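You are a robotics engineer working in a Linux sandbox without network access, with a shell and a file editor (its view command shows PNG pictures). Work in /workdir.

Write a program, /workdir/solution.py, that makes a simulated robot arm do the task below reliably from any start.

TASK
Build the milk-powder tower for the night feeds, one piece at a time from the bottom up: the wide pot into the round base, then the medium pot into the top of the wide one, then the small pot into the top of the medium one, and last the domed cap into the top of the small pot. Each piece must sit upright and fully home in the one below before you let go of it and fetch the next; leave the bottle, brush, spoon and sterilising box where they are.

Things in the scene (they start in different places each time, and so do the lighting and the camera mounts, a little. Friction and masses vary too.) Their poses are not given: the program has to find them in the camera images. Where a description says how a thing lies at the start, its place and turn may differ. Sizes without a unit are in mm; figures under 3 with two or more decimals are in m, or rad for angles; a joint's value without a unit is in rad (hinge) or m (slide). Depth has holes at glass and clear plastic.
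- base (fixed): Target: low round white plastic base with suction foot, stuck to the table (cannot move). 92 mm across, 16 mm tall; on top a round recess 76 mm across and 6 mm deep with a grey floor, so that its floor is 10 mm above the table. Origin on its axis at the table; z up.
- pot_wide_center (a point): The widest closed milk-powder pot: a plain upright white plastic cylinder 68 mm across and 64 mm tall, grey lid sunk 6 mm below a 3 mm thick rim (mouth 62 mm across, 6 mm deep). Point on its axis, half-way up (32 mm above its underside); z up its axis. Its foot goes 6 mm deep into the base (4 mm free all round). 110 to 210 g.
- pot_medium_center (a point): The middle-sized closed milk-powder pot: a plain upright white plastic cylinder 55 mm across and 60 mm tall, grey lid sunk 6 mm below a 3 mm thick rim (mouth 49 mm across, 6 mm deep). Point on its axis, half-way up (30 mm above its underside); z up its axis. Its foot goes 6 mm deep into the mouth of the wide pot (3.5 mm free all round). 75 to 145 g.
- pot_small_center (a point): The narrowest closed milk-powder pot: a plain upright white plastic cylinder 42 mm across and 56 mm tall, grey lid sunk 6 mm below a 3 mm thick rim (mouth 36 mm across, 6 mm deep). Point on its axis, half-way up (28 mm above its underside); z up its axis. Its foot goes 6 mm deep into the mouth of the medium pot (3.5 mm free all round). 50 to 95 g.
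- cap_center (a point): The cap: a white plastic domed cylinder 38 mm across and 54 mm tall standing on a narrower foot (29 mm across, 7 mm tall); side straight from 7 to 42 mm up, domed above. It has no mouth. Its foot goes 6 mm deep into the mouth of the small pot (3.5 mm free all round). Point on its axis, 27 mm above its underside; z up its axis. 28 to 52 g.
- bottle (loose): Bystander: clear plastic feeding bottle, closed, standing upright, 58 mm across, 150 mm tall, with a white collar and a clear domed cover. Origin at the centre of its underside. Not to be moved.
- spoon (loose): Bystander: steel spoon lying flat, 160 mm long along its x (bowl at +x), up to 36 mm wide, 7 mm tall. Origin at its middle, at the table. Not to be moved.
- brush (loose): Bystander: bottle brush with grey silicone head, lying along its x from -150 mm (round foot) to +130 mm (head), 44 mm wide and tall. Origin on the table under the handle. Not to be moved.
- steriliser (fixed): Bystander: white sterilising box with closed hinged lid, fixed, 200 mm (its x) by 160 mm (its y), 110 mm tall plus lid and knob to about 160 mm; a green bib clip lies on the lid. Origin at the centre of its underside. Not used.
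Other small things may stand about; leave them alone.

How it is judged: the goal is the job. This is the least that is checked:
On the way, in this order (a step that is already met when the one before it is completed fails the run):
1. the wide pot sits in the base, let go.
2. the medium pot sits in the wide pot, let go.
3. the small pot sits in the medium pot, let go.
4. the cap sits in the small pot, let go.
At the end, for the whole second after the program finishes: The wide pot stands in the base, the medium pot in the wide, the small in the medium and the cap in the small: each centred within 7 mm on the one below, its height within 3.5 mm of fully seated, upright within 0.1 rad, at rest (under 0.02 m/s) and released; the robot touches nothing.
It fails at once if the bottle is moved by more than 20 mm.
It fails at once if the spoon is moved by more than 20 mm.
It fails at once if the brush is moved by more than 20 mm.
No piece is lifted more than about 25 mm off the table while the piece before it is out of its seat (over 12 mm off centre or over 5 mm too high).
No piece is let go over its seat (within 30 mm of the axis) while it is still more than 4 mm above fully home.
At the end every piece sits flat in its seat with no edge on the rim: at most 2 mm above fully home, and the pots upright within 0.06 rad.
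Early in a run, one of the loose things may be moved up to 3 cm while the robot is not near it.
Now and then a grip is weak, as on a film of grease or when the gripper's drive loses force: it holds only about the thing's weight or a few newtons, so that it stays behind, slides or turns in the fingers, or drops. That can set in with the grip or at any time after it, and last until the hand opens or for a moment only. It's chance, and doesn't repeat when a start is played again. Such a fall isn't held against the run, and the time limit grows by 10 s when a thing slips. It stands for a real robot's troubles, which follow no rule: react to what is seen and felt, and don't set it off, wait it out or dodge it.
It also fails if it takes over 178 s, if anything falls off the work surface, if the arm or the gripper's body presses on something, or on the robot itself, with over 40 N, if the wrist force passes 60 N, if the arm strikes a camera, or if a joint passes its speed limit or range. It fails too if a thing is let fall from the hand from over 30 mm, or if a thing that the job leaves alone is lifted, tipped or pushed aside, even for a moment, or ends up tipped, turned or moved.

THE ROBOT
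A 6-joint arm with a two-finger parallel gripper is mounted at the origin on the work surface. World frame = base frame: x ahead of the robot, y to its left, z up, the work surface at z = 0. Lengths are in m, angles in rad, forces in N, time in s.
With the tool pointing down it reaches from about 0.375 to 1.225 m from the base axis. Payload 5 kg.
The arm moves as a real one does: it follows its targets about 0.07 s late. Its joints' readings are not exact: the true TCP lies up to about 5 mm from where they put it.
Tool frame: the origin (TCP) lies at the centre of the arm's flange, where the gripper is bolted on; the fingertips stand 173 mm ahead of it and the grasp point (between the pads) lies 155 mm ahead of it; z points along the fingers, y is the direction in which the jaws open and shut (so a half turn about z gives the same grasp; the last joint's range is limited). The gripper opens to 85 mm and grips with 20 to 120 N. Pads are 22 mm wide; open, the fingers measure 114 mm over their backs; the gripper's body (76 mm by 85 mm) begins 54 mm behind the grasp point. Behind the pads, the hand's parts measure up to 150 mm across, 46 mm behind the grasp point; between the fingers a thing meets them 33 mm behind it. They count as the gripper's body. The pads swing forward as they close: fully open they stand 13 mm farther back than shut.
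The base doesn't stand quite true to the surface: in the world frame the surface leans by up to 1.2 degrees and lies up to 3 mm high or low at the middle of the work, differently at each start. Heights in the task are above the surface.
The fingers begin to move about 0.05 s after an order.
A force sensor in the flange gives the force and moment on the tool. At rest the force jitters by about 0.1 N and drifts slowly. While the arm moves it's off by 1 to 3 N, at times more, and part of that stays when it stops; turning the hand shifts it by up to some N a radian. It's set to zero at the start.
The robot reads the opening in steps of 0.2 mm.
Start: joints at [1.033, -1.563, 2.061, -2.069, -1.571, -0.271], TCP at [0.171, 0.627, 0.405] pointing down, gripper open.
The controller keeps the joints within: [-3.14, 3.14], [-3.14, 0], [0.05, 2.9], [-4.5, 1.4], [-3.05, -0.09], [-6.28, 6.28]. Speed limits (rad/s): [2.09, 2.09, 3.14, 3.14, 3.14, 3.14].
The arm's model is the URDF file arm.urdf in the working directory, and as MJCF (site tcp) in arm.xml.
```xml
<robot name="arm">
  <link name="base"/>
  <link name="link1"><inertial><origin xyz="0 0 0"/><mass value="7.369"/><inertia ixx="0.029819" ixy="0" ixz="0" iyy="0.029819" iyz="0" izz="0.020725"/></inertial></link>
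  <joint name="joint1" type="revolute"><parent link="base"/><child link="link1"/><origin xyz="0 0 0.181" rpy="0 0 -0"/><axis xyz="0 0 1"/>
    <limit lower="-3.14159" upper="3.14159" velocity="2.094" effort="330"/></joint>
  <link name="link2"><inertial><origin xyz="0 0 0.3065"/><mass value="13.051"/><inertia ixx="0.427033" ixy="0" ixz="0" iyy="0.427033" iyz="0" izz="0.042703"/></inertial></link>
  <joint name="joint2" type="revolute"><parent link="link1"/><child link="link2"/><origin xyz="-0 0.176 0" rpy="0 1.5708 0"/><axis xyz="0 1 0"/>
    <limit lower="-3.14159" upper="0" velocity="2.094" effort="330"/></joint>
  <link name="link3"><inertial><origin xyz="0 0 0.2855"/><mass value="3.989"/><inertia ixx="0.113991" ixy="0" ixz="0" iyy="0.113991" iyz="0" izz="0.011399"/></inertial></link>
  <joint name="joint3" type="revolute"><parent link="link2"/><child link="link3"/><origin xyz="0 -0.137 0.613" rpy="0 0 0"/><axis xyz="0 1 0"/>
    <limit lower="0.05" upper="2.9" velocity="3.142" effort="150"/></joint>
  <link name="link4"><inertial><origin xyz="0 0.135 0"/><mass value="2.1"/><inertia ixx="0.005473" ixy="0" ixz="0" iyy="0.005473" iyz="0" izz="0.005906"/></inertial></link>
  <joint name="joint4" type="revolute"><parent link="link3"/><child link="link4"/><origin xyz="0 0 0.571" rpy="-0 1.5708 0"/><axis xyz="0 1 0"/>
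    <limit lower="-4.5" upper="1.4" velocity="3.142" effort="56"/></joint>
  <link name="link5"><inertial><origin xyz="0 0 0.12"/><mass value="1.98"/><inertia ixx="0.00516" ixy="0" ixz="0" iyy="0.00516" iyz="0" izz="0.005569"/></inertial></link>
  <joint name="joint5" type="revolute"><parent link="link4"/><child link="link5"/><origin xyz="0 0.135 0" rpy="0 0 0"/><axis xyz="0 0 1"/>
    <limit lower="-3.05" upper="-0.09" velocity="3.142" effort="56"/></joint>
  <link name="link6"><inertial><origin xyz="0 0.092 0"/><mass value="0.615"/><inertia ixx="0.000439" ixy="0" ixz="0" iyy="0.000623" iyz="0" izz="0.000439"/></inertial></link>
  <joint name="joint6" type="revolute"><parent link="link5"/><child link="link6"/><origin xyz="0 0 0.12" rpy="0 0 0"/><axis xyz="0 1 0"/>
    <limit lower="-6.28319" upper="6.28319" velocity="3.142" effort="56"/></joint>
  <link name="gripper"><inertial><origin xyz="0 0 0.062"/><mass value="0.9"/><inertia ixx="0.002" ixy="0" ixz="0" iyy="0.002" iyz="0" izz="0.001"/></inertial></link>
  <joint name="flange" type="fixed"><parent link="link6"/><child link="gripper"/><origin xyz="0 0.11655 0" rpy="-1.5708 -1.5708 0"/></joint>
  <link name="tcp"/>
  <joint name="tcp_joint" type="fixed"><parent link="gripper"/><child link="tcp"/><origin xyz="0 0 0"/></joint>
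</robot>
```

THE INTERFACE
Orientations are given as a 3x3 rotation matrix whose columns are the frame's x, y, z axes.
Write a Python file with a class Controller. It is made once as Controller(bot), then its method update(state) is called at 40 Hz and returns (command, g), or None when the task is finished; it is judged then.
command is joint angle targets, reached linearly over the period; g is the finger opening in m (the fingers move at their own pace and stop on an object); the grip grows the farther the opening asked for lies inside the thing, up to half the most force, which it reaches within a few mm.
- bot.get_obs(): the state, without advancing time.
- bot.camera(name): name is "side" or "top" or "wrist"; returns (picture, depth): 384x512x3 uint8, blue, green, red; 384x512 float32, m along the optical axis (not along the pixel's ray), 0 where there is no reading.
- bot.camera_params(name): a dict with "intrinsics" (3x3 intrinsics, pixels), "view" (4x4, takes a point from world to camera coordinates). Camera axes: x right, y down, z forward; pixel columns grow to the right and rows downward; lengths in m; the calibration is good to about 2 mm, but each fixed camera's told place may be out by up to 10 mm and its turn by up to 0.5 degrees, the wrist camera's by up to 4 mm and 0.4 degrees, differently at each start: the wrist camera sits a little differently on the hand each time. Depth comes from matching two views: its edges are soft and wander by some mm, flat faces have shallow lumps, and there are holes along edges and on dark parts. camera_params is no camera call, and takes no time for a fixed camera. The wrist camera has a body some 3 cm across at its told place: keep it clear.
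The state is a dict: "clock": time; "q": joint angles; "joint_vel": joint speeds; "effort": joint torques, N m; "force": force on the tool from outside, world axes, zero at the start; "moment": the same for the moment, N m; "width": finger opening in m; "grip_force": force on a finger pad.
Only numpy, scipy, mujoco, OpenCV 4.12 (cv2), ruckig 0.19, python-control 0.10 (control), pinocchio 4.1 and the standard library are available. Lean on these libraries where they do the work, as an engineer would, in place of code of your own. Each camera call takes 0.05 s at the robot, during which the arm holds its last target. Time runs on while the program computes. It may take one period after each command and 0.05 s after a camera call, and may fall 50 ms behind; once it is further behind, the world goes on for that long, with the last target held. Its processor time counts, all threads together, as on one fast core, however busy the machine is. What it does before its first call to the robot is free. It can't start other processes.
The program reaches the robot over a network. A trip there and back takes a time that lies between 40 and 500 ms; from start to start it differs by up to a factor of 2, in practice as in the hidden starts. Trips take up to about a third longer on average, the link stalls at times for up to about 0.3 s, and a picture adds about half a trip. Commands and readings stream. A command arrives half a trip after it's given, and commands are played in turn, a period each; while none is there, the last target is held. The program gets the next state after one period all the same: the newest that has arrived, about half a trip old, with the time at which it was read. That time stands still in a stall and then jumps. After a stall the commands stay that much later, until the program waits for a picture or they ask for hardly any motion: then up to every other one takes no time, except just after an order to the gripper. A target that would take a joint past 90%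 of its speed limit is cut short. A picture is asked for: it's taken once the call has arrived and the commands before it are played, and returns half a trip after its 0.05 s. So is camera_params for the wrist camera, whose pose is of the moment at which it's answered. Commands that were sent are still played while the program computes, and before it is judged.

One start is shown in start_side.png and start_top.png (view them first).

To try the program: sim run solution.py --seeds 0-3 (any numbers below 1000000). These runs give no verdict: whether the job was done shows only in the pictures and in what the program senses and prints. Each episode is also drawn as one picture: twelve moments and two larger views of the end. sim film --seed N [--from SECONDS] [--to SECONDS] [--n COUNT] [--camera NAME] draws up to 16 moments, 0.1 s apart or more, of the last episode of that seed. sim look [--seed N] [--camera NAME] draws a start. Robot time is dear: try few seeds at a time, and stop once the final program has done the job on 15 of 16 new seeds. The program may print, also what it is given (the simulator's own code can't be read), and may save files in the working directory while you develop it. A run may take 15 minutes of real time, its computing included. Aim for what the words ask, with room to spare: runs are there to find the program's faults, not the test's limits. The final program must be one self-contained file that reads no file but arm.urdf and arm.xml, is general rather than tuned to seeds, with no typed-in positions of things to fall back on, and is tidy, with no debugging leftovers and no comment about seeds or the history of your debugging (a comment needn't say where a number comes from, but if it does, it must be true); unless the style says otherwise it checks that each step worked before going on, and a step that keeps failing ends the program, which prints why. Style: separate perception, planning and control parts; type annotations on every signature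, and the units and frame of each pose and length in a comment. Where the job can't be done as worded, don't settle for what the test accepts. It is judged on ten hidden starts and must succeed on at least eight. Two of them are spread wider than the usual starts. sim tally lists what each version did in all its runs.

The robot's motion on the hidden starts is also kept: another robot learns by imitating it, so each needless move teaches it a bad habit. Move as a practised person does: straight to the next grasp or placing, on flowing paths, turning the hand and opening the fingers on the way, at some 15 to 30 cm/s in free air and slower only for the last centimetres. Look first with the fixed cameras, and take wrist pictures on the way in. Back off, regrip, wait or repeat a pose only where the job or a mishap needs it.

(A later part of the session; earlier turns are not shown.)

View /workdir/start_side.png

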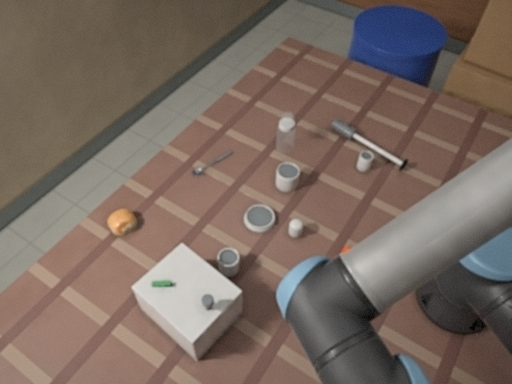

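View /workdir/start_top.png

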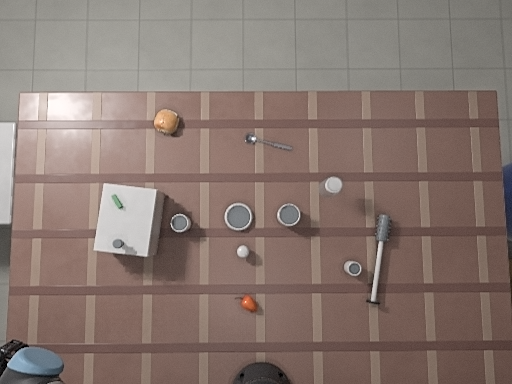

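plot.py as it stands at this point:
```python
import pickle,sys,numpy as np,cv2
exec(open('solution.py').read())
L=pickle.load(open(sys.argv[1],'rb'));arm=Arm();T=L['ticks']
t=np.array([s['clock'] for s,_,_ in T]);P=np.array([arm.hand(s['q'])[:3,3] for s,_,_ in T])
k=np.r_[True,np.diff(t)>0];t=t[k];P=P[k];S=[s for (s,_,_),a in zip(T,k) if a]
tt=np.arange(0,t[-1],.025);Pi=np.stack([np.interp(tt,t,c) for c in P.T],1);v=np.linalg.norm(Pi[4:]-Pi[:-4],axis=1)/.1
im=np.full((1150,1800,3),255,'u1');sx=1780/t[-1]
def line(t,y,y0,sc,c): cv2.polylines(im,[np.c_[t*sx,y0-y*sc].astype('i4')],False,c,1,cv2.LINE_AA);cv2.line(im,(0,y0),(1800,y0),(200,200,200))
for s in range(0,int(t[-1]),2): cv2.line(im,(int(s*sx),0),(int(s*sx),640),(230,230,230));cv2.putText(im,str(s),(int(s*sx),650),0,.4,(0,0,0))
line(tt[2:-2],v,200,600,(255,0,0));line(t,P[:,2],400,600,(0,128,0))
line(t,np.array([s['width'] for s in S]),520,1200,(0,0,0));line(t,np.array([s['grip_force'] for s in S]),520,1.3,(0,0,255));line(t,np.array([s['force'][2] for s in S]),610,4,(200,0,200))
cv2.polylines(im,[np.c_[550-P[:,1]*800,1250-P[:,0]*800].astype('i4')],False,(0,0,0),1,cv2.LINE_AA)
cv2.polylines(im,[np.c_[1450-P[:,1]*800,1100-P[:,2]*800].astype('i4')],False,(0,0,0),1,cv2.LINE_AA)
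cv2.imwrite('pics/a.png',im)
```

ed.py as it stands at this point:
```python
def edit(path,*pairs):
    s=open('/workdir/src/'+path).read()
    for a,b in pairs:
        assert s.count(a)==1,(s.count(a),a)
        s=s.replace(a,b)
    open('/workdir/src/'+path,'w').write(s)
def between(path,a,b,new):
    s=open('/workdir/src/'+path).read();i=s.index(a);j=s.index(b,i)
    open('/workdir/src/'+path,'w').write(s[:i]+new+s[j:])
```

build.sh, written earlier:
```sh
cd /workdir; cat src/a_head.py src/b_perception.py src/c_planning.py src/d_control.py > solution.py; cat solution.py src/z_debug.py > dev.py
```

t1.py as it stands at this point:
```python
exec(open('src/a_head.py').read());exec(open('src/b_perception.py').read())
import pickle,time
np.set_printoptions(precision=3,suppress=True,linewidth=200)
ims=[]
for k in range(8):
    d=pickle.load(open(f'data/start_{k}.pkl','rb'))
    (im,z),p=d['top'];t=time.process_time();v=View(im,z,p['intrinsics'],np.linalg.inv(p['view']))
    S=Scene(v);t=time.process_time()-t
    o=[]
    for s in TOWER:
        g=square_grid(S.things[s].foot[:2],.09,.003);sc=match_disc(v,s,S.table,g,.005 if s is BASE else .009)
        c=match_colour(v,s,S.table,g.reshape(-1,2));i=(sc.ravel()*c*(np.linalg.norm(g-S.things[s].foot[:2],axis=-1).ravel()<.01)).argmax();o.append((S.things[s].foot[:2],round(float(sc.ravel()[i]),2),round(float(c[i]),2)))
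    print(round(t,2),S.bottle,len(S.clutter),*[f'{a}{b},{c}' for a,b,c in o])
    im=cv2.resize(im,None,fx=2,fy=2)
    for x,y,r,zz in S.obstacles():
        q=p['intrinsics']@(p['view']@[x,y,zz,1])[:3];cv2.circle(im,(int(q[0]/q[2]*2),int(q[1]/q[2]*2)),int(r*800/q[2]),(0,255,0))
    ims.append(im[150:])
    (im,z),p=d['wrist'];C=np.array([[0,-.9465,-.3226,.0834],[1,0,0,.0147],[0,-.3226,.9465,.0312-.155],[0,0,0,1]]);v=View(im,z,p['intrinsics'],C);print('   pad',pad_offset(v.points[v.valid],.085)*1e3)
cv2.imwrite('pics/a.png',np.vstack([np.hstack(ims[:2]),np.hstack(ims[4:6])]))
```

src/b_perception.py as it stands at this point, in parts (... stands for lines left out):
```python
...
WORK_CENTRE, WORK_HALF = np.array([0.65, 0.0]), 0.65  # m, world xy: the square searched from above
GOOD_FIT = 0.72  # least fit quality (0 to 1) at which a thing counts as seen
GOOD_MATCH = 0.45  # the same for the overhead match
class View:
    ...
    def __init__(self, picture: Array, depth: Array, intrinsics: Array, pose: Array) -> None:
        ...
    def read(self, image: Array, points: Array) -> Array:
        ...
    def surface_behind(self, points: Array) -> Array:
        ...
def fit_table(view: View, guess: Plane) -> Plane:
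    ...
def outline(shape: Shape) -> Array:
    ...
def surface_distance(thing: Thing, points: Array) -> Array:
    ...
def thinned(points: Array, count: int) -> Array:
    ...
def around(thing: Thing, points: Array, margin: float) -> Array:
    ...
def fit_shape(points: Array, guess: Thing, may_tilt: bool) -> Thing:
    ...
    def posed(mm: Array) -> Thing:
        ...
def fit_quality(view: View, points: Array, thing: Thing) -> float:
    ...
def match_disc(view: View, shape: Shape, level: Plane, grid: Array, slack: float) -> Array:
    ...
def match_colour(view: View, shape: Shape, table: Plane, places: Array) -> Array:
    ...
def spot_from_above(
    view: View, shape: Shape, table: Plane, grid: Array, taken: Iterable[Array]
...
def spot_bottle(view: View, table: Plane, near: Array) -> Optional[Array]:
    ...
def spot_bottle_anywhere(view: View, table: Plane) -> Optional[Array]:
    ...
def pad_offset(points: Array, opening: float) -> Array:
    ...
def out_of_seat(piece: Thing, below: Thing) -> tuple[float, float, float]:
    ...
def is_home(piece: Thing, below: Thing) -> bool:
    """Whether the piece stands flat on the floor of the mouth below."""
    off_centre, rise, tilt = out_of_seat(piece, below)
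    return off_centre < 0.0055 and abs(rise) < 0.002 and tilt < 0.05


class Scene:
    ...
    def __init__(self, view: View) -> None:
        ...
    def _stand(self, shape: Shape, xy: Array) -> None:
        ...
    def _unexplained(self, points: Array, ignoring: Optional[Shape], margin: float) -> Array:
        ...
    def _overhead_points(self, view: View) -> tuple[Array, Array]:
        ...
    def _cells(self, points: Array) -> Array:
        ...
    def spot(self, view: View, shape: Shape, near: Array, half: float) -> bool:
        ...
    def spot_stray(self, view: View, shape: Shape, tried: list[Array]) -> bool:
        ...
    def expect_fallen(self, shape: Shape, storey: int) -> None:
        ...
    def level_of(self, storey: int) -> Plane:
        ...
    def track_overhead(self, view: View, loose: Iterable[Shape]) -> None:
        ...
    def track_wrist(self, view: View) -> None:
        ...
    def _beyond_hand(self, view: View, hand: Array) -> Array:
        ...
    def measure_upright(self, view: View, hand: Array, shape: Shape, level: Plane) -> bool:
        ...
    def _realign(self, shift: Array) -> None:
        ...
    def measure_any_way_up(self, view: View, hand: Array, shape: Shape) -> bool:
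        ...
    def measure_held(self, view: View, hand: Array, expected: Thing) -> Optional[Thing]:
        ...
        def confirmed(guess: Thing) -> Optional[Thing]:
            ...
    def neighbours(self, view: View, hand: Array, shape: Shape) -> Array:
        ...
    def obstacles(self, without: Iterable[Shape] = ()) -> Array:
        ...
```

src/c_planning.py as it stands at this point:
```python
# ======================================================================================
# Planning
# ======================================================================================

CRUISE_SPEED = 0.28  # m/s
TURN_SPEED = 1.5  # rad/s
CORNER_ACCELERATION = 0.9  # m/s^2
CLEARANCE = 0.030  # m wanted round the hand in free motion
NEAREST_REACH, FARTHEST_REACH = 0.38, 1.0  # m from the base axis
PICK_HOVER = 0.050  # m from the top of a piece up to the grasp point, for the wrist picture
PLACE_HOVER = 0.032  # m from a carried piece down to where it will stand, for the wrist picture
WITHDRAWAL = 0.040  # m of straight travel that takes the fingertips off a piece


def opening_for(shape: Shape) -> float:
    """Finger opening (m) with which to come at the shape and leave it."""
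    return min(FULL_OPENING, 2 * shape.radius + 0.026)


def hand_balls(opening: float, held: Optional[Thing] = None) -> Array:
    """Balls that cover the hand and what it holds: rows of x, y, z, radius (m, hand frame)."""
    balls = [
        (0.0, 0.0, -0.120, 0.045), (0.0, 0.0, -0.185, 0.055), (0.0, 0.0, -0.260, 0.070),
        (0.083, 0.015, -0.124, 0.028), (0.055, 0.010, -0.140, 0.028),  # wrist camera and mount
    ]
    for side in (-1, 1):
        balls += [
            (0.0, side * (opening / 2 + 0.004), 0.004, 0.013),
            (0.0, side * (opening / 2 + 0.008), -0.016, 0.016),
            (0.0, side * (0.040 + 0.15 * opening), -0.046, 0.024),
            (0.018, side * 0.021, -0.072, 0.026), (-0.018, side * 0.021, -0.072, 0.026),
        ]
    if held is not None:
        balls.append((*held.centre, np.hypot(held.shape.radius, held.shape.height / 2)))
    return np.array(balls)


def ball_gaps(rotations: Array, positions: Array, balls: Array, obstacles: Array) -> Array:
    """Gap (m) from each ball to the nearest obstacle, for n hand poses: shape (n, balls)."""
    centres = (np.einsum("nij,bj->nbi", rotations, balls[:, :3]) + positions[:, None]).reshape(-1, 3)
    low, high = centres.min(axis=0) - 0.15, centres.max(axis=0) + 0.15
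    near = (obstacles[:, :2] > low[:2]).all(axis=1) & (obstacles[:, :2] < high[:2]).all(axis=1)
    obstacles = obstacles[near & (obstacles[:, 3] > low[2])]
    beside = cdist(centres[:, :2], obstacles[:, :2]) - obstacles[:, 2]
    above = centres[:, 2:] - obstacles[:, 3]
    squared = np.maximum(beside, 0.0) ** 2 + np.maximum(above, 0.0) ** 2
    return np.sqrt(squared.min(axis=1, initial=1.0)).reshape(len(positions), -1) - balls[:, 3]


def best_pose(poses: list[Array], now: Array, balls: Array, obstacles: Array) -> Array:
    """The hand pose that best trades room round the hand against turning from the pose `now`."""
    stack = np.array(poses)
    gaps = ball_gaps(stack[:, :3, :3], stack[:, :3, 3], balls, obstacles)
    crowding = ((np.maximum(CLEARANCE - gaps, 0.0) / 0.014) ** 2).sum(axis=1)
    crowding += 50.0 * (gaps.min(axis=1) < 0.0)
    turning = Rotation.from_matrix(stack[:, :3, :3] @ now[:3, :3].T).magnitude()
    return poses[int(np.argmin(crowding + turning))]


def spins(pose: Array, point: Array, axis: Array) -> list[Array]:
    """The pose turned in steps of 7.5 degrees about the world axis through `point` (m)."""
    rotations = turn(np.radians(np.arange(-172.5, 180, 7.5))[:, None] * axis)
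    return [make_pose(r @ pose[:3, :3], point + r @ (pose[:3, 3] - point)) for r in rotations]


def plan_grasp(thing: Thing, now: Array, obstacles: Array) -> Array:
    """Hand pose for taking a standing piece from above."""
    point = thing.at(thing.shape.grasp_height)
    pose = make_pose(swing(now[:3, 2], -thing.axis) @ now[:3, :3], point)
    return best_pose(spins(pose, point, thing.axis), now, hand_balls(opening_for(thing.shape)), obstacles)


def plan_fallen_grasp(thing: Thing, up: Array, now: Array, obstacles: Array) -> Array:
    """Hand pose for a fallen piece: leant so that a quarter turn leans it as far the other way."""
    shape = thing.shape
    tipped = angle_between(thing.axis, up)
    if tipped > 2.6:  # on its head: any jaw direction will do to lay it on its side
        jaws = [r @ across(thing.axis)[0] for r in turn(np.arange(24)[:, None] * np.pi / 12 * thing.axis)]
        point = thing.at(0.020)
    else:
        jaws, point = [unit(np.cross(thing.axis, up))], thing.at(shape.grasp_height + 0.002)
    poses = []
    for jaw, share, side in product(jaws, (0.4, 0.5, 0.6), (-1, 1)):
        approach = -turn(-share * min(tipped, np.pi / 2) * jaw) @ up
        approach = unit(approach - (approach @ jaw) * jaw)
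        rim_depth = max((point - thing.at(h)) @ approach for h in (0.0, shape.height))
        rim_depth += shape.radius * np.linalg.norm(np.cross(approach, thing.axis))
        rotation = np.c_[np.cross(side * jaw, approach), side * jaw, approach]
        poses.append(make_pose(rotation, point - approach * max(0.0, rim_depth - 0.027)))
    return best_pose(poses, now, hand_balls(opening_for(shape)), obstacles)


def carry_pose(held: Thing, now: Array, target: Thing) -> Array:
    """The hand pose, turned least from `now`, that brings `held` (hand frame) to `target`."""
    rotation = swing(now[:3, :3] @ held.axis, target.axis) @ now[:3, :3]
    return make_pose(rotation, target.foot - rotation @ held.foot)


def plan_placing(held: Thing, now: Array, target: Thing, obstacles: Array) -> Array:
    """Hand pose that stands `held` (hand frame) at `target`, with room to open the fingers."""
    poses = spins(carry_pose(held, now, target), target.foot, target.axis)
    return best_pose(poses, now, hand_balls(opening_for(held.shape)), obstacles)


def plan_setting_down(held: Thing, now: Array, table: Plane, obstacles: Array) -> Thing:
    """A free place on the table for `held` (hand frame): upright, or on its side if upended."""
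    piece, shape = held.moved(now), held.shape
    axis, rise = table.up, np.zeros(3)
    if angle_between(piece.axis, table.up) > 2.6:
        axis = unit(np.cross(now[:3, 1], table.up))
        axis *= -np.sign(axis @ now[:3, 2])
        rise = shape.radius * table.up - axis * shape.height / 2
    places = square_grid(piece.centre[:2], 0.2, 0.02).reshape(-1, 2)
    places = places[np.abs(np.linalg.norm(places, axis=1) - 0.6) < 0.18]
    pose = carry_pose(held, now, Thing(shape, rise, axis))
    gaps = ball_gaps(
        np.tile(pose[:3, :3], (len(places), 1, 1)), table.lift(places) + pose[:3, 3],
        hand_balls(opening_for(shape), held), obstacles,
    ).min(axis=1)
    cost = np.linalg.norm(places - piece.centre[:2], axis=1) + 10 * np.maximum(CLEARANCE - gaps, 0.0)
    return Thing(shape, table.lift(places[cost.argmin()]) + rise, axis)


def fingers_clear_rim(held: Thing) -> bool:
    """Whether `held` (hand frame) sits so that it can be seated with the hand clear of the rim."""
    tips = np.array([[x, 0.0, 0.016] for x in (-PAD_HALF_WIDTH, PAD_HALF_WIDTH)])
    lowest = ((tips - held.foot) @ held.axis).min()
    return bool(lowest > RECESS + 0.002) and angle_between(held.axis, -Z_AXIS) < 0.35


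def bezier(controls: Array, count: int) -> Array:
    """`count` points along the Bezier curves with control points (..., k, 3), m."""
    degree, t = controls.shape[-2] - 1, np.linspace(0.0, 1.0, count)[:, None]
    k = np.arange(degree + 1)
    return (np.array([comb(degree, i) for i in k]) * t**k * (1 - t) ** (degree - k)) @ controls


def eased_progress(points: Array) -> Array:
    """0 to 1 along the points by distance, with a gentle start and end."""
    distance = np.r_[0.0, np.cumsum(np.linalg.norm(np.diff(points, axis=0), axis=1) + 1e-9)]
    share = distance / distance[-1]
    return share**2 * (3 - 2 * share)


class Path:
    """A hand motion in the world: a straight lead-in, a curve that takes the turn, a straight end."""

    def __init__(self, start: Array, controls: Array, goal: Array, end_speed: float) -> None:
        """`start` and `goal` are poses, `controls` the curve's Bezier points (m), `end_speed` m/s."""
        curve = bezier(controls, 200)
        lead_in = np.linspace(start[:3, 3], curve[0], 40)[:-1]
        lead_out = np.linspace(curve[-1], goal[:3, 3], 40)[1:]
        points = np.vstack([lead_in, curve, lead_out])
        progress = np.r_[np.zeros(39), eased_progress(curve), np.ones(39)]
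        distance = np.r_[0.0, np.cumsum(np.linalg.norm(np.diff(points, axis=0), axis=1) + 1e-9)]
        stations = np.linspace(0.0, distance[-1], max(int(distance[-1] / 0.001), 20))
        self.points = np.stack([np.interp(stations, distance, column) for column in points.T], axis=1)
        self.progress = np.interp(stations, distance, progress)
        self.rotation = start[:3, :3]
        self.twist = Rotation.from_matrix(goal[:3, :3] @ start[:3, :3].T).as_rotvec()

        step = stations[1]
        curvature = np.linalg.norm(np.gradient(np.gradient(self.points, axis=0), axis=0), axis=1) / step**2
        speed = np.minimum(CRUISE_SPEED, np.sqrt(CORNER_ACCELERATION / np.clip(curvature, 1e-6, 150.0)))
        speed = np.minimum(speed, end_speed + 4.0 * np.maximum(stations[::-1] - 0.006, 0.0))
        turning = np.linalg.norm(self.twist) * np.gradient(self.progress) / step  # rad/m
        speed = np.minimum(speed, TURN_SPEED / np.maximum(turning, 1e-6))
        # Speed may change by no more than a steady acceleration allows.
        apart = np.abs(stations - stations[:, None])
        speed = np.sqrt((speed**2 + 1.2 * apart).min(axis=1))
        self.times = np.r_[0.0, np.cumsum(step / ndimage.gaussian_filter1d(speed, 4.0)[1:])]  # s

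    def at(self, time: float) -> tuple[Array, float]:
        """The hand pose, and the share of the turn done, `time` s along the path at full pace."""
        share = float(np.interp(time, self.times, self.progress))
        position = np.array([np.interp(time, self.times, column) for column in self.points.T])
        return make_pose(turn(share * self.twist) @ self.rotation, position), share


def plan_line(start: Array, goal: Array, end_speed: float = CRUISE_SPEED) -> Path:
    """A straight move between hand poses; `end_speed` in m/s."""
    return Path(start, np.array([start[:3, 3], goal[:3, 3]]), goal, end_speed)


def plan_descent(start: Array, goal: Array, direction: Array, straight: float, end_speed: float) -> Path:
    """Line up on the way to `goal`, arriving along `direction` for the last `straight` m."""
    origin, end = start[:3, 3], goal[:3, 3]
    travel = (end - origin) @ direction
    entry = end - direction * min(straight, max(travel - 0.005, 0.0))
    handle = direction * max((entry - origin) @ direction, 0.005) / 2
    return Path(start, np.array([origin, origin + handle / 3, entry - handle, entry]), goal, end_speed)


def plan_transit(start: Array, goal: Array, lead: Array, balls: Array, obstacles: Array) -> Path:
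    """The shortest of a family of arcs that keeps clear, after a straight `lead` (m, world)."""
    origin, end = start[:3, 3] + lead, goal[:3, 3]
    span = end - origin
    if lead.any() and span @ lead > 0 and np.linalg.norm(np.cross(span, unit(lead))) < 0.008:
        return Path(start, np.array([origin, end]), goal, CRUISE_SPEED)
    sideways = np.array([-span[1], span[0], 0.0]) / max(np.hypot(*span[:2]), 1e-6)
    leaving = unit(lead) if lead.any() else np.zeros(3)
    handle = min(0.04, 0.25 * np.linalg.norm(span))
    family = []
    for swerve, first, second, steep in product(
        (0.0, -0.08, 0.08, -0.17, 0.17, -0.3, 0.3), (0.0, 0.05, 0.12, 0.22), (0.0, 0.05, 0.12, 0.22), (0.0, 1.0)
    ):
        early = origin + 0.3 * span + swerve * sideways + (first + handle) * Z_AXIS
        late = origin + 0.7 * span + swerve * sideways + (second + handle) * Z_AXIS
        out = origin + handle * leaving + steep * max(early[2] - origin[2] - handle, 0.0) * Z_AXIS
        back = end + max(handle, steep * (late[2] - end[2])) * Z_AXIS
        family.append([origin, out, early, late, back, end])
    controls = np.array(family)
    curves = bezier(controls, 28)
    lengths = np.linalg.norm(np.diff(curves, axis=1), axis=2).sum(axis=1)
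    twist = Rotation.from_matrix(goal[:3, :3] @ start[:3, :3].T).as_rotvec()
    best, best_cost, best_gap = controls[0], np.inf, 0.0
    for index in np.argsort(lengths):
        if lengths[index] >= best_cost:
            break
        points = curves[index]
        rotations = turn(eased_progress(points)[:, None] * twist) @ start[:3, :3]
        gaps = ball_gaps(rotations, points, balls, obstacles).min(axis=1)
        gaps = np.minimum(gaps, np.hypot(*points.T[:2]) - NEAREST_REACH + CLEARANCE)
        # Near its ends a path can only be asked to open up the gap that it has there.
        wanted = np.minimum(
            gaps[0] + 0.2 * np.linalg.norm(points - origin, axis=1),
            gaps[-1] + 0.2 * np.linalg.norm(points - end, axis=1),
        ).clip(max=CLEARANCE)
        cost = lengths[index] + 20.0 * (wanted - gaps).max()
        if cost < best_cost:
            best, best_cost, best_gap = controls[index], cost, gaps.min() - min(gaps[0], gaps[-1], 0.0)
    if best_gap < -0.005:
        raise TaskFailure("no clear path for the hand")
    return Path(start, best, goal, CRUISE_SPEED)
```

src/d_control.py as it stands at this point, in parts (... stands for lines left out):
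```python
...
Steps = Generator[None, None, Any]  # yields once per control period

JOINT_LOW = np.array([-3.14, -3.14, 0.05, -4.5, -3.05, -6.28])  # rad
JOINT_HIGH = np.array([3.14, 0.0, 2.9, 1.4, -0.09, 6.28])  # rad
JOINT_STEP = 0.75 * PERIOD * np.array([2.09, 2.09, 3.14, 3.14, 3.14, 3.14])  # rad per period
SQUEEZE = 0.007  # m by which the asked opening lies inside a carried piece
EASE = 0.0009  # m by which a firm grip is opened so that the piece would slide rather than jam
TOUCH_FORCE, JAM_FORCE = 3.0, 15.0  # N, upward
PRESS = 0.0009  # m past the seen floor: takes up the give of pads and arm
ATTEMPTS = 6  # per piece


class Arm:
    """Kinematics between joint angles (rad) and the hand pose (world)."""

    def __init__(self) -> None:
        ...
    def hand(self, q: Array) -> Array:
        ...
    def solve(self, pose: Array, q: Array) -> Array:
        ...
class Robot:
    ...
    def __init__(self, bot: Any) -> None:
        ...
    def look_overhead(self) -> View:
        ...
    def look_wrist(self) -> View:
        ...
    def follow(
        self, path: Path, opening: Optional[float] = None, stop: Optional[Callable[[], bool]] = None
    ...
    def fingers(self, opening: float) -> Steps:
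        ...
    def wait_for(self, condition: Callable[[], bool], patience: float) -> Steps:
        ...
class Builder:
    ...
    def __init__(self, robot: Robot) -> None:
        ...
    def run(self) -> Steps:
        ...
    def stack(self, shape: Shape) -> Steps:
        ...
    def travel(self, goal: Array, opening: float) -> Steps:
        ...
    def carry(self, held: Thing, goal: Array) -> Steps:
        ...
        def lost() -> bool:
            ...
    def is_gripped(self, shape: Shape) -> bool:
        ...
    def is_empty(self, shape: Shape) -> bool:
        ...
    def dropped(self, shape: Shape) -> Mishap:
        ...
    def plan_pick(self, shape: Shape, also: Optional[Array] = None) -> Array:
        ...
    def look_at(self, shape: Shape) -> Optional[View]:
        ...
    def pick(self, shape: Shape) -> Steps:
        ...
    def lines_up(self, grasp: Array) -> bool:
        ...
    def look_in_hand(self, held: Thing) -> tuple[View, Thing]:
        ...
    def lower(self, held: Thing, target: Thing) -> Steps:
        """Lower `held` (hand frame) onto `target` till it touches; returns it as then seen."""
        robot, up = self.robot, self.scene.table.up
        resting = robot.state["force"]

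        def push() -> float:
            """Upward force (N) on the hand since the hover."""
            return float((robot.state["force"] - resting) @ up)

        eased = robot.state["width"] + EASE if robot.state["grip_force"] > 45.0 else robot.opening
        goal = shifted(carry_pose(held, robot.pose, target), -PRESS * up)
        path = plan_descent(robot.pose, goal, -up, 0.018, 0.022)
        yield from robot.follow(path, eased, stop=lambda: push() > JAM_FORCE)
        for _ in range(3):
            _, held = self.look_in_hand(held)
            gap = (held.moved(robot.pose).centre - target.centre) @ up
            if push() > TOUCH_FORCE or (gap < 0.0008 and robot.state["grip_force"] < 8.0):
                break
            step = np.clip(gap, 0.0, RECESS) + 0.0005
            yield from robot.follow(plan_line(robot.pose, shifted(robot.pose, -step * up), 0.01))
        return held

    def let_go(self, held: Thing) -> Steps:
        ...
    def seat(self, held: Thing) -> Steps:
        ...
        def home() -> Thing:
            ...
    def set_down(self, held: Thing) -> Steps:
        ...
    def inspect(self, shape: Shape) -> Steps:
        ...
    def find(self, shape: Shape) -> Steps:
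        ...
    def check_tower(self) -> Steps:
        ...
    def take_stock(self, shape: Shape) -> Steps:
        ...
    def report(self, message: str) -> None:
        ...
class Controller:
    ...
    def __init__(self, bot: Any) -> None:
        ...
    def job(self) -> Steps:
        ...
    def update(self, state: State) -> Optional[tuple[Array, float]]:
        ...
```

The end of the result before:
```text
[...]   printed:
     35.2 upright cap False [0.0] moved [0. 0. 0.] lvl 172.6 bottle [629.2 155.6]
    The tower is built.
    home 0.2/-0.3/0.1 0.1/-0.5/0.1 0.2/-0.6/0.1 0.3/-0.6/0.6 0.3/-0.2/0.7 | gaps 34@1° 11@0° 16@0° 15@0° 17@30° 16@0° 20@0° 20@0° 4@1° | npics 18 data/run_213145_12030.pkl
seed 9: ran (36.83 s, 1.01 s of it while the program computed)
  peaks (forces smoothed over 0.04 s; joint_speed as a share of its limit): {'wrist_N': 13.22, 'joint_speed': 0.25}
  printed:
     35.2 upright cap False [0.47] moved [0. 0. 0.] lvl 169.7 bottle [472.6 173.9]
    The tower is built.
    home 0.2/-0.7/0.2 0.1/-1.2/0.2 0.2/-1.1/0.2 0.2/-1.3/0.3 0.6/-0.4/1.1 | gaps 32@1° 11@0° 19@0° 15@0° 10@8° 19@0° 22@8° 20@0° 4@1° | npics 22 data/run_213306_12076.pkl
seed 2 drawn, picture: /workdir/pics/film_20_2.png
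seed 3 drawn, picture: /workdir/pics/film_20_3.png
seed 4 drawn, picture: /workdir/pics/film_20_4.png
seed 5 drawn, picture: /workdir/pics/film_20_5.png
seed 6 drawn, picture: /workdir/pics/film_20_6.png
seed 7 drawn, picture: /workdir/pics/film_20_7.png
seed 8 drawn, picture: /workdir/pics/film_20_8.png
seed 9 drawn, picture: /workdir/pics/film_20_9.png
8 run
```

```bash
cd /workdir; python plot.py data/run_213485_11934.pkl; cp pics/a.png pics/b.png; python - <<'E'
import pickle,numpy as np
exec(open('solution.py').read())
np.set_printoptions(precision=1,suppress=True);arm=Arm()
for f in ('run_213306_12076','run_213145_12030'):
  L=pickle.load(open(f'data/{f}.pkl','rb'))
  for p in L['pics']:
    o=p['o']
    if p['name']=='wrist' and o['grip_force']>0: print(round(o['clock'],1),round(p['pose'][2,3]*1e3,1),(arm.hand(o['q'])-p['pose'])[:3,3]*1e3,o['force'],round(o['grip_force']),round(o['width']*1e3,1))
E
sim film --seed 7 --from 11.5 --to 18 --n 12
```

View /workdir/pics/b.png

```text
7.5 90.3 [-0.2  0.  -0.3] [-0.2 -0.4 -1.3] 67 66.4
8.8 58.2 [ 0.2 -0.   0.2] [-1.5  0.8  4.8] 17 67.3
15.1 143.2 [-0.1  0.  -0.2] [-0.3 -0.  -1. ] 63 53.7
16.4 112.9 [ 0.1 -0.   0.1] [-1.  -0.1  1.3] 17 54.6
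17.1 112.4 [ 0.3 -0.1  0.4] [-2.3  0.1  7.6] 17 54.6
22.5 194.2 [-0.1  0.  -0.2] [-0.1 -0.5 -1.3] 61 40.7
23.9 163.8 [ 0.1 -0.   0.1] [-0.9 -1.   1.1] 21 41.6
24.5 163.3 [ 0.3 -0.1  0.5] [-1.8 -0.3  7.1] 21 41.6
30.7 241.4 [-0.1  0.  -0.2] [-0.3 -1.4 -0.4] 14 37.2
32.1 210.8 [ 0.  -0.   0.1] [-1.  -1.2 -0.1] 13 37.2
32.8 210.3 [ 0.1 -0.   0.1] [-1.1 -1.2  0.8] 14 37.2
33.4 209.8 [ 0.1 -0.   0.1] [-1.1 -1.5  0.4] 14 37.2
8.6 87.4 [-0.1  0.  -0.1] [-0.1  0.5 -0.9] 67 66.7
10.1 56.9 [ 0.7 -0.1  0.6] [-4.5  1.6 18.8] 21 67.6
16.1 142.7 [-0.1  0.  -0.2] [ 0.5  0.6 -1.6] 63 53.5
17.5 111.4 [ 0.7 -0.1  0.7] [-3.7  1.4 15.6] 23 54.6
23.8 194.0 [-0.1  0.  -0.1] [-2.8  3.7 -0.6] 61 40.9
25.2 162.6 [ 0.5 -0.1  0.6] [-4.8  4.9 10.8] 15 41.8
32.4 241.4 [-0.   0.  -0.1] [-2.4  3.5 -0.2] 60 36.3
33.8 209.8 [ 0.6 -0.1  0.7] [-4.3  3.4 10.5] 22 37.4
picture: /workdir/pics/part_0_7.png
```

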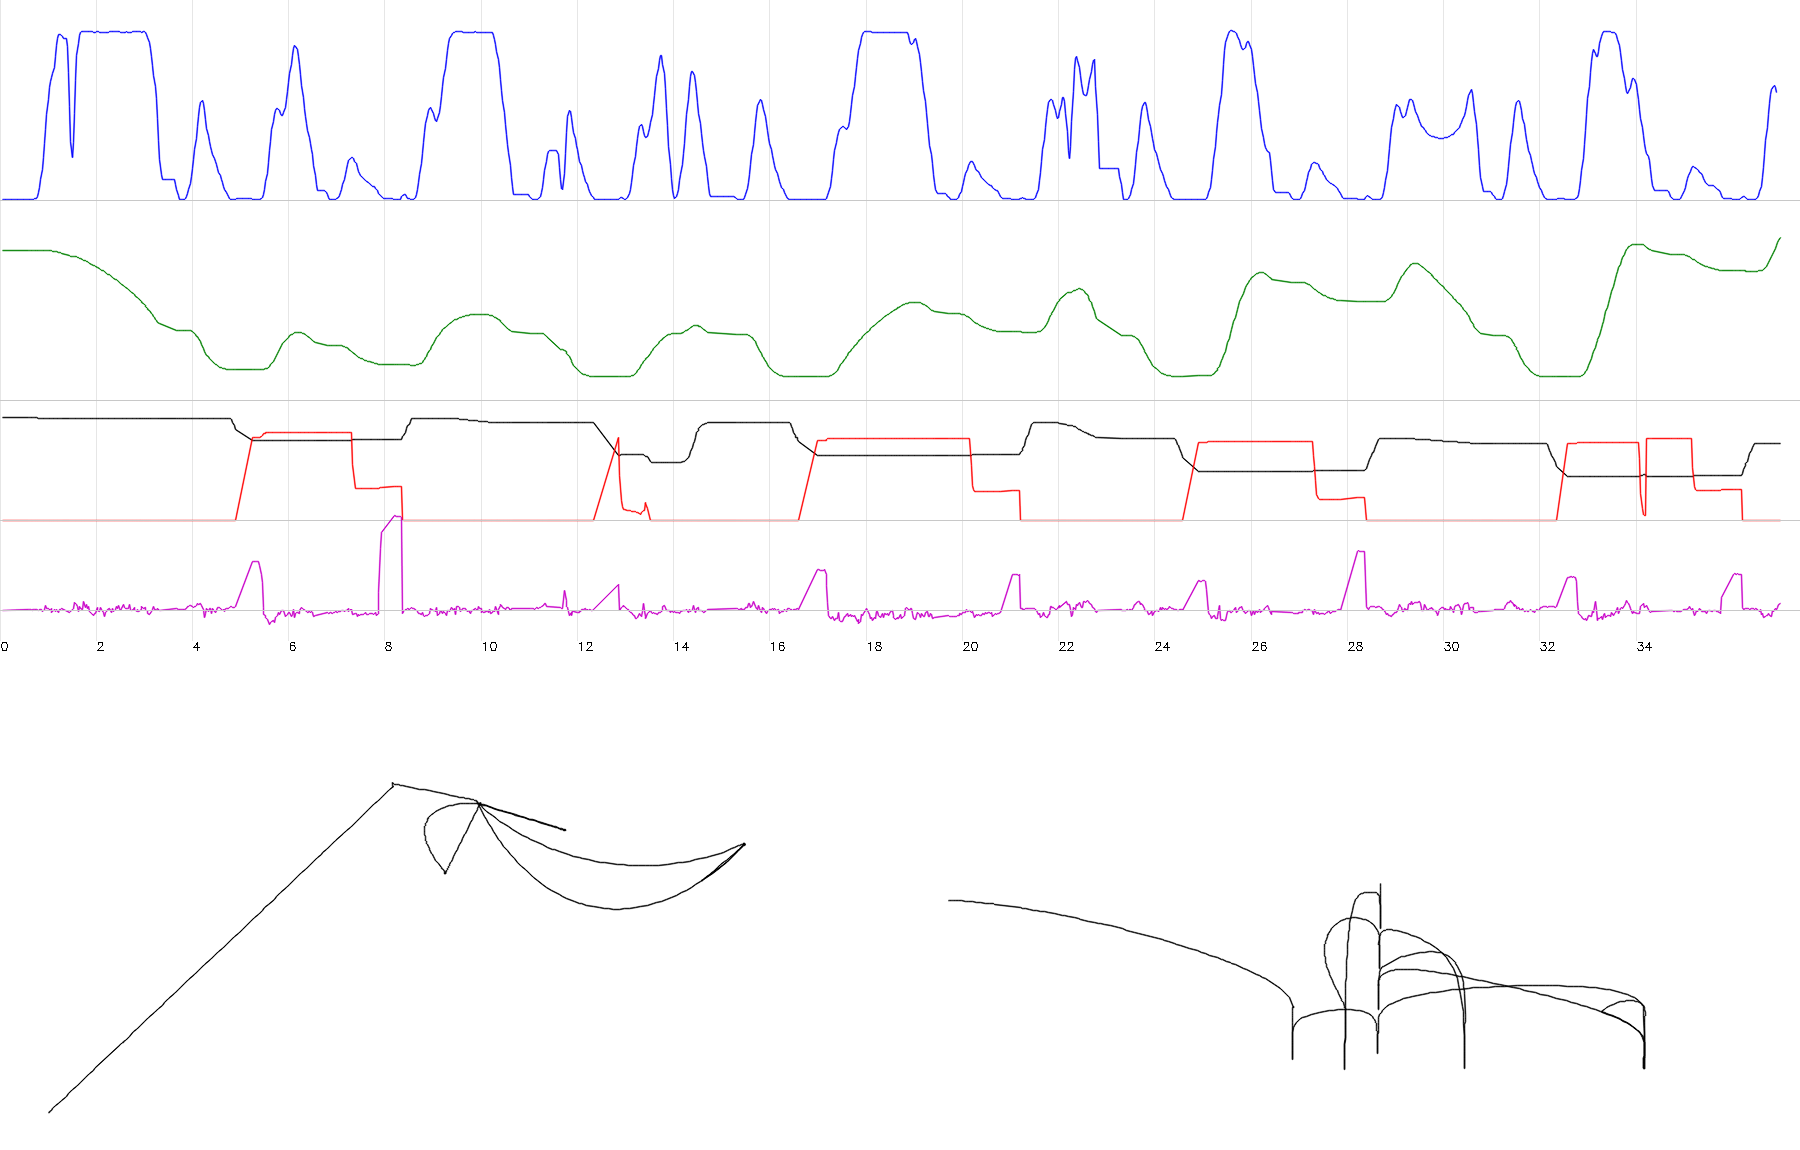

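```bash
cd /workdir; python - <<'E'
from ed import *
edit('b_perception.py',("and tilt < 0.05","and tilt < (0.05 if piece.shape.mouth else 0.1)"))
between('c_planning.py',"    for swerve, first, second, steep in product(","    controls = np.array(family)",'''    swerves, rises = (0.0, -0.08, 0.08, -0.17, 0.17, -0.3, 0.3), (0.0, 0.05, 0.12, 0.22)
    for swerve, first, second, share, steep in product(swerves, rises, rises, (0.0, 0.3, 0.6), (0.0, 1.0)):
        # The two middle control points may take the sideways travel early, evenly or late.
        early = origin + span * [share, share, 0.3] + swerve * sideways + (first + handle) * Z_AXIS
        late = origin + span * [share + 0.4, share + 0.4, 0.7] + swerve * sideways + (second + handle) * Z_AXIS
        out = origin + handle * leaving + steep * max(early[2] - origin[2] - handle, 0.0) * Z_AXIS
        back = end + max(handle, steep * (late[2] - end[2])) * Z_AXIS
        family.append([origin, out, early, late, back, end])
''')
edit('c_planning.py',("        cost = lengths[index] + 20.0 * (wanted - gaps).max()\n","        shortfall, squeeze = (wanted - gaps).max(), (wanted.clip(max=0.012) - gaps).max()\n        cost = lengths[index] + 800.0 * shortfall**2 + 30.0 * max(squeeze, 0.0)\n"))
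edit('d_control.py',("PRESS = 0.0009","PRESS = 0.0008"),("= 3.0, 15.0","= 2.0, 15.0"),
("""        eased = robot.state["width"] + EASE if robot.state["grip_force"] > 45.0 else robot.opening
""","""        firm = robot.state["grip_force"] > 45.0
        eased = robot.state["width"] + EASE if firm else robot.opening
"""),
("""            if push() > TOUCH_FORCE or (gap < 0.0008 and robot.state["grip_force"] < 8.0):
""","""            weak = not firm or robot.state["grip_force"] < 8.0  # then it slides and little is felt
            if push() > TOUCH_FORCE or (weak and gap < 0.0):
"""))
E
sh build.sh
cat > src/inj_drop.py <<'E'
_carry=Builder.carry;ARM={'on':None,'done':set(),'n':0}
def carry(s,held,goal):
    if held.shape in WHICH and held.shape not in ARM['done']: ARM['on']=(held.shape,R.pose[:3,3].copy(),goal[:3,3].copy())
    yield from _carry(s,held,goal)
Builder.carry=carry
def inject(s,st,o):
    if ARM['on']:
        sh,a,b=ARM['on']
        if np.linalg.norm((R.pose[:3,3]-a)[:2])>=SHARE*np.linalg.norm((b-a)[:2]):
            ARM['on']=None;ARM['done'].add(sh);ARM['n']=8;print(now(),'INJECT drop',sh.name,R.pose[:3,3]*1e3)
    if ARM['n']>0: ARM['n']-=1;return o[0],o[1]+.012
    return o
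E
(cat dev.py src/inj_drop.py; echo "WHICH=(MEDIUM,CAP);SHARE=.5") > devA.py; sim run devA.py --seeds 3-5
```

```text
seed 3: stopped at 138.32 s: the program stopped with an error, or used up its computing time (138.32 s, 6.28 s of it while the program computed)
  peaks (forces smoothed over 0.04 s; joint_speed as a share of its limit): {'wrist_N': 21.49, 'joint_speed': 0.6}
  printed:
    Traceback (most recent call last):
      File "/workdir/devA.py", line 1340, in update
        LOG['mount']=R.wrist_mount;n=f'/workdir/data/run_{int(time.time()*10)%1000000}_{os.getpid()}.pkl';pickle.dump(LOG,open(n,'wb'))
                                                                                                          ~~~~~~~~~~~^^^^^^^^^^^^^^^^^^
    OSError: [Errno 27] File too large
    14.5 s: the medium pot slipped out of the fingers
     18.5 INJECT drop medium pot [493.4  45.6 143.8]
    19.1 s: the medium pot slipped out of the fingers
     20.1 upright medium pot False [0.57] moved [0. 0. 0.] lvl 68.1 bottle [612.3 227.4]
     20.1 anyway medium pot True [0.97] moved [ 49.8  38.6 -70.6] tilt 89.7
     21.7 upright wide pot False [0.91] moved [0. 0. 0.] lvl 9.1 bottle [612.3 227.4]
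     21.7 anyway wide pot True [0.98] moved [-1.2 -0.9  0.7] tilt 0.1
     23.3 upright medium pot False [0.72] moved [0. 0. 0.] lvl 26.9 bottle [612.3 227.4]
     23.3 anyway medium pot True [0.98] moved [ 1.7  2.3 -0.3] tilt 89.7
    25.1 s: setting the medium pot down to take it afresh
     48.7 INJECT drop cap [506.4 -47.  217.4]
    49.4 s: the cap slipped out of the fingers
     50.7 upright cap False [0.0] moved [0. 0. 0.] lvl -1.5 bottle [612.3 227.4]
     50.7 anyway cap False [] moved [0. 0. 0.] tilt 0.2
     53.1 upright cap False [0.12] moved [0. 0. 0.] lvl 2.6 bottle [612.3 227.4]
     53.1 anyway cap False [0.36] moved [0. 0. 0.] tilt 0.1
     63.1 upright cap False [0.06] moved [0. 0. 0.] lvl 0.3 bottle [612.3 227.4]
     63.1 anyway cap True [0.43, 0.79] moved [ 74.4 -50.   -5.3] tilt 85.4
     65.8 upright small pot False [0.33] moved [0. 0. 0.] lvl 121.0 bottle [612.3 227.4]
     65.8 anyway small pot True [0.98] moved [-0.3 -0.8  0.9] tilt 0.4
     68.7 upright cap False [0.44] moved [0. 0. 0.] lvl 19.6 bottle [612.3 227.4]
     68.7 anyway cap False [0.65] moved [0. 0. 0.] tilt 85.4
    68.7 s: the cap is not where it was
     70.0 upright cap False [0.56] moved [0. 0. 0.] lvl 18.4 bottle [612.3 227.4]
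     70.0 anyway cap False [0.63] moved [0. 0. 0.] tilt 85.3
     80.5 upright cap False [0.67] moved [0. 0. 0.] lvl 0.1 bottle [612.3 227.4]
     80.5 anyway cap True [0.43, 0.81] moved [ 77.8 -45.2  -5.9] tilt 90.6
     82.8 upright cap False [0.32] moved [0. 0. 0.] lvl 20.5 bottle [612.3 227.4]
     82.8 anyway cap False [0.62] moved [0. 0. 0.] tilt 91.0
    82.8 s: the cap is not where it was
     84.5 upright cap False [0.49] moved [0. 0. 0.] lvl 20.2 bottle [612.3 227.4]
     84.5 anyway cap False [0.25] moved [0. 0. 0.] tilt 90.9
     95.1 upright cap False [0.67] moved [0. 0. 0.] lvl -0.3 bottle [612.3 227.4]
     95.1 anyway cap True [0.46, 0.81] moved [ 78.4 -46.1  -5.4] tilt 90.4
     97.4 upright cap False [0.28] moved [0. 0. 0.] lvl 20.2 bottle [612.3 227.4]
     97.4 anyway cap False [0.61] moved [0. 0. 0.] tilt 90.7
    97.4 s: the cap is not where it was
     99.0 upright cap False [0.46] moved [0. 0. 0.] lvl 19.9 bottle [612.3 227.4]
     99.0 anyway cap False [0.27] moved [0. 0. 0.] tilt 90.7
    109.3 upright cap False [0.05] moved [0. 0. 0.] lvl -0.3 bottle [612.3 227.4]
    109.3 anyway cap True [0.43, 0.81] moved [ 77.2 -45.9  -5.5] tilt 90.1
    111.7 upright cap False [0.69] moved [0. 0. 0.] lvl 20.0 bottle [612.3 227.4]
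    111.7 anyway cap False [0.61] moved [0. 0. 0.] tilt 90.4
    111.7 s: the cap is not where it was
    113.3 upright cap False [0.47] moved [0. 0. 0.] lvl 19.9 bottle [612.3 227.4]
    113.3 anyway cap False [0.28] moved [0. 0. 0.] tilt 90.4
    123.9 upright cap False [0.2] moved [0. 0. 0.] lvl -0.4 bottle [612.3 227.4]
    123.9 anyway cap True [0.46, 0.83] moved [ 79.5 -44.7  -5.2] tilt 92.0
    126.3 upright cap False [0.59] moved [0. 0. 0.] lvl 21.0 bottle [612.3 227.4]
    126.3 anyway cap False [0.59] moved [0. 0. 0.] tilt 92.4
    126.3 s: the cap is not where it was
    127.9 upright cap False [0.46] moved [0. 0. 0.] lvl 20.8 bottle [612.3 227.4]
    127.9 anyway cap False [0.28] moved [0. 0. 0.] tilt 92.3
    138.3 upright cap False [0.67] moved [0. 0. 0.] lvl -0.3 bottle [612.3 227.4]
    138.3 anyway cap True [0.58, 0.82] moved [ 78.2 -45.   -5.7] tilt 89.1
    Stopped: the cap is still not seated after 6 tries.
seed 4: ran (65.01 s, 2.38 s of it while the program computed)
  peaks (forces smoothed over 0.04 s; joint_speed as a share of its limit): {'wrist_N': 14.83, 'joint_speed': 0.47}
  printed:
     14.8 INJECT drop medium pot [511.9 -15.6 135.5]
    15.7 s: the medium pot slipped out of the fingers
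     18.4 upright wide pot False [0.91] moved [0. 0. 0.] lvl 9.1 bottle [665.4 -19. ]
     18.4 anyway wide pot True [0.98] moved [ 0.5 -0.4  0.9] tilt 0.0
     40.0 INJECT drop cap [ 502.8 -187.3  212.8]
    40.8 s: the cap slipped out of the fingers
     42.4 upright cap False [0.0] moved [0. 0. 0.] lvl -1.1 bottle [665.4 -24. ]
     42.4 anyway cap True [0.97] moved [  28.8 -154.2   -6.4] tilt 91.3
     44.0 upright small pot False [0.41] moved [0. 0. 0.] lvl 121.7 bottle [665.4 -19. ]
     44.0 anyway small pot True [0.98] moved [ 0.  -0.   0.5] tilt 0.4
     46.1 upright cap False [0.42] moved [0. 0. 0.] lvl 19.1 bottle [665.4 -19. ]
     46.1 anyway cap False [0.71] moved [0. 0. 0.] tilt 91.3
    46.1 s: the cap is not where it was
     47.7 upright cap False [0.66] moved [0. 0. 0.] lvl 20.1 bottle [665.4 -19. ]
     47.7 anyway cap False [0.63] moved [0. 0. 0.] tilt 91.2
     57.9 upright cap False [0.46] moved [0. 0. 0.] lvl -0.1 bottle [665.4 -19. ]
     57.9 anyway cap False [0.42, 0.31] moved [0. 0. 0.] tilt 0.3
    Stopped: the cap cannot be found.
    home 0.3/-0.5/0.3 83.3/-67.2/0.3 0.5/0.4/0.0 0.2/-0.4/0.2 0.1/-0.6/0.2 195.1/-152.7/91.1 0.2/-0.0/0.5 | gaps 28@8° 11@15° 17@0° 15@8° 19@45° 16@30° 27@22° 15@38° 21@0° 19@0° 18@0° 20@0° 15@45° 26@0° 27@56° 34@42° 38@96° 29@30° 33@30° | npics 28 data/run_216420_21923.pkl
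seed 5: ran (65.27 s, 1.93 s of it while the program computed)
  peaks (forces smoothed over 0.04 s; joint_speed as a share of its limit): {'wrist_N': 29.38, 'joint_speed': 0.73}
  printed:
     14.2 INJECT drop medium pot [ 596.  -195.7  139.9]
    14.5 s: the medium pot slipped out of the fingers
     36.0 INJECT drop cap [ 586.9 -137.2  225.3]
    36.7 s: the cap slipped out of the fingers
     38.1 upright cap False [0.45] moved [0. 0. 0.] lvl 171.2 bottle [657.  167.4]
     38.1 anyway cap False [0.0] moved [0. 0. 0.] tilt 0.1
     40.6 upright cap False [0.72] moved [0. 0. 0.] lvl 0.1 bottle [657.  172.4]
     40.6 anyway cap True [0.96] moved [-9.9 38.5 -8.5] tilt 89.7
     43.0 upright small pot False [0.34] moved [0. 0. 0.] lvl 120.9 bottle [657.  172.4]
     43.0 anyway small pot True [0.98] moved [-0.2 -0.9  0.6] tilt 0.2
     45.5 upright cap False [0.37] moved [0. 0. 0.] lvl 17.9 bottle [667.  187.4]
     45.5 anyway cap True [0.97] moved [-4.3  9.5  0.2] tilt 90.9
     46.2 upright cap False [0.04] moved [0. 0. 0.] lvl 18.5 bottle [667.  187.4]
     46.2 anyway cap True [0.96] moved [-0.5  0.4 -0.2] tilt 90.0
    48.3 s: setting the cap down to take it afresh
     63.6 upright cap False [0.53] moved [0. 0. 0.] lvl 171.0 bottle [667.  187.4]
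    The tower is built.
    home 0.3/-0.5/0.2 164.8/-67.4/0.1 0.2/-0.5/0.3 0.3/-0.5/0.3 257.3/-154.0/89.6 0.8/0.1/0.1 0.3/-0.7/0.4 0.8/-0.4/1.3 | gaps 34@1° 11@0° 15@0° 15@0° 36@0° 15@0° 23@0° 18@0° 17@0° 20@0° 10@0° 36@45° 26@0° -25@37° -20@90° 13@56° 20@0° 4@0° | npics 34 data/run_216906_21922.pkl
seed 3 drawn, picture: /workdir/pics/film_23_3.png
seed 4 drawn, picture: /workdir/pics/film_23_4.png
seed 5 drawn, picture: /workdir/pics/film_23_5.png
3 run
```

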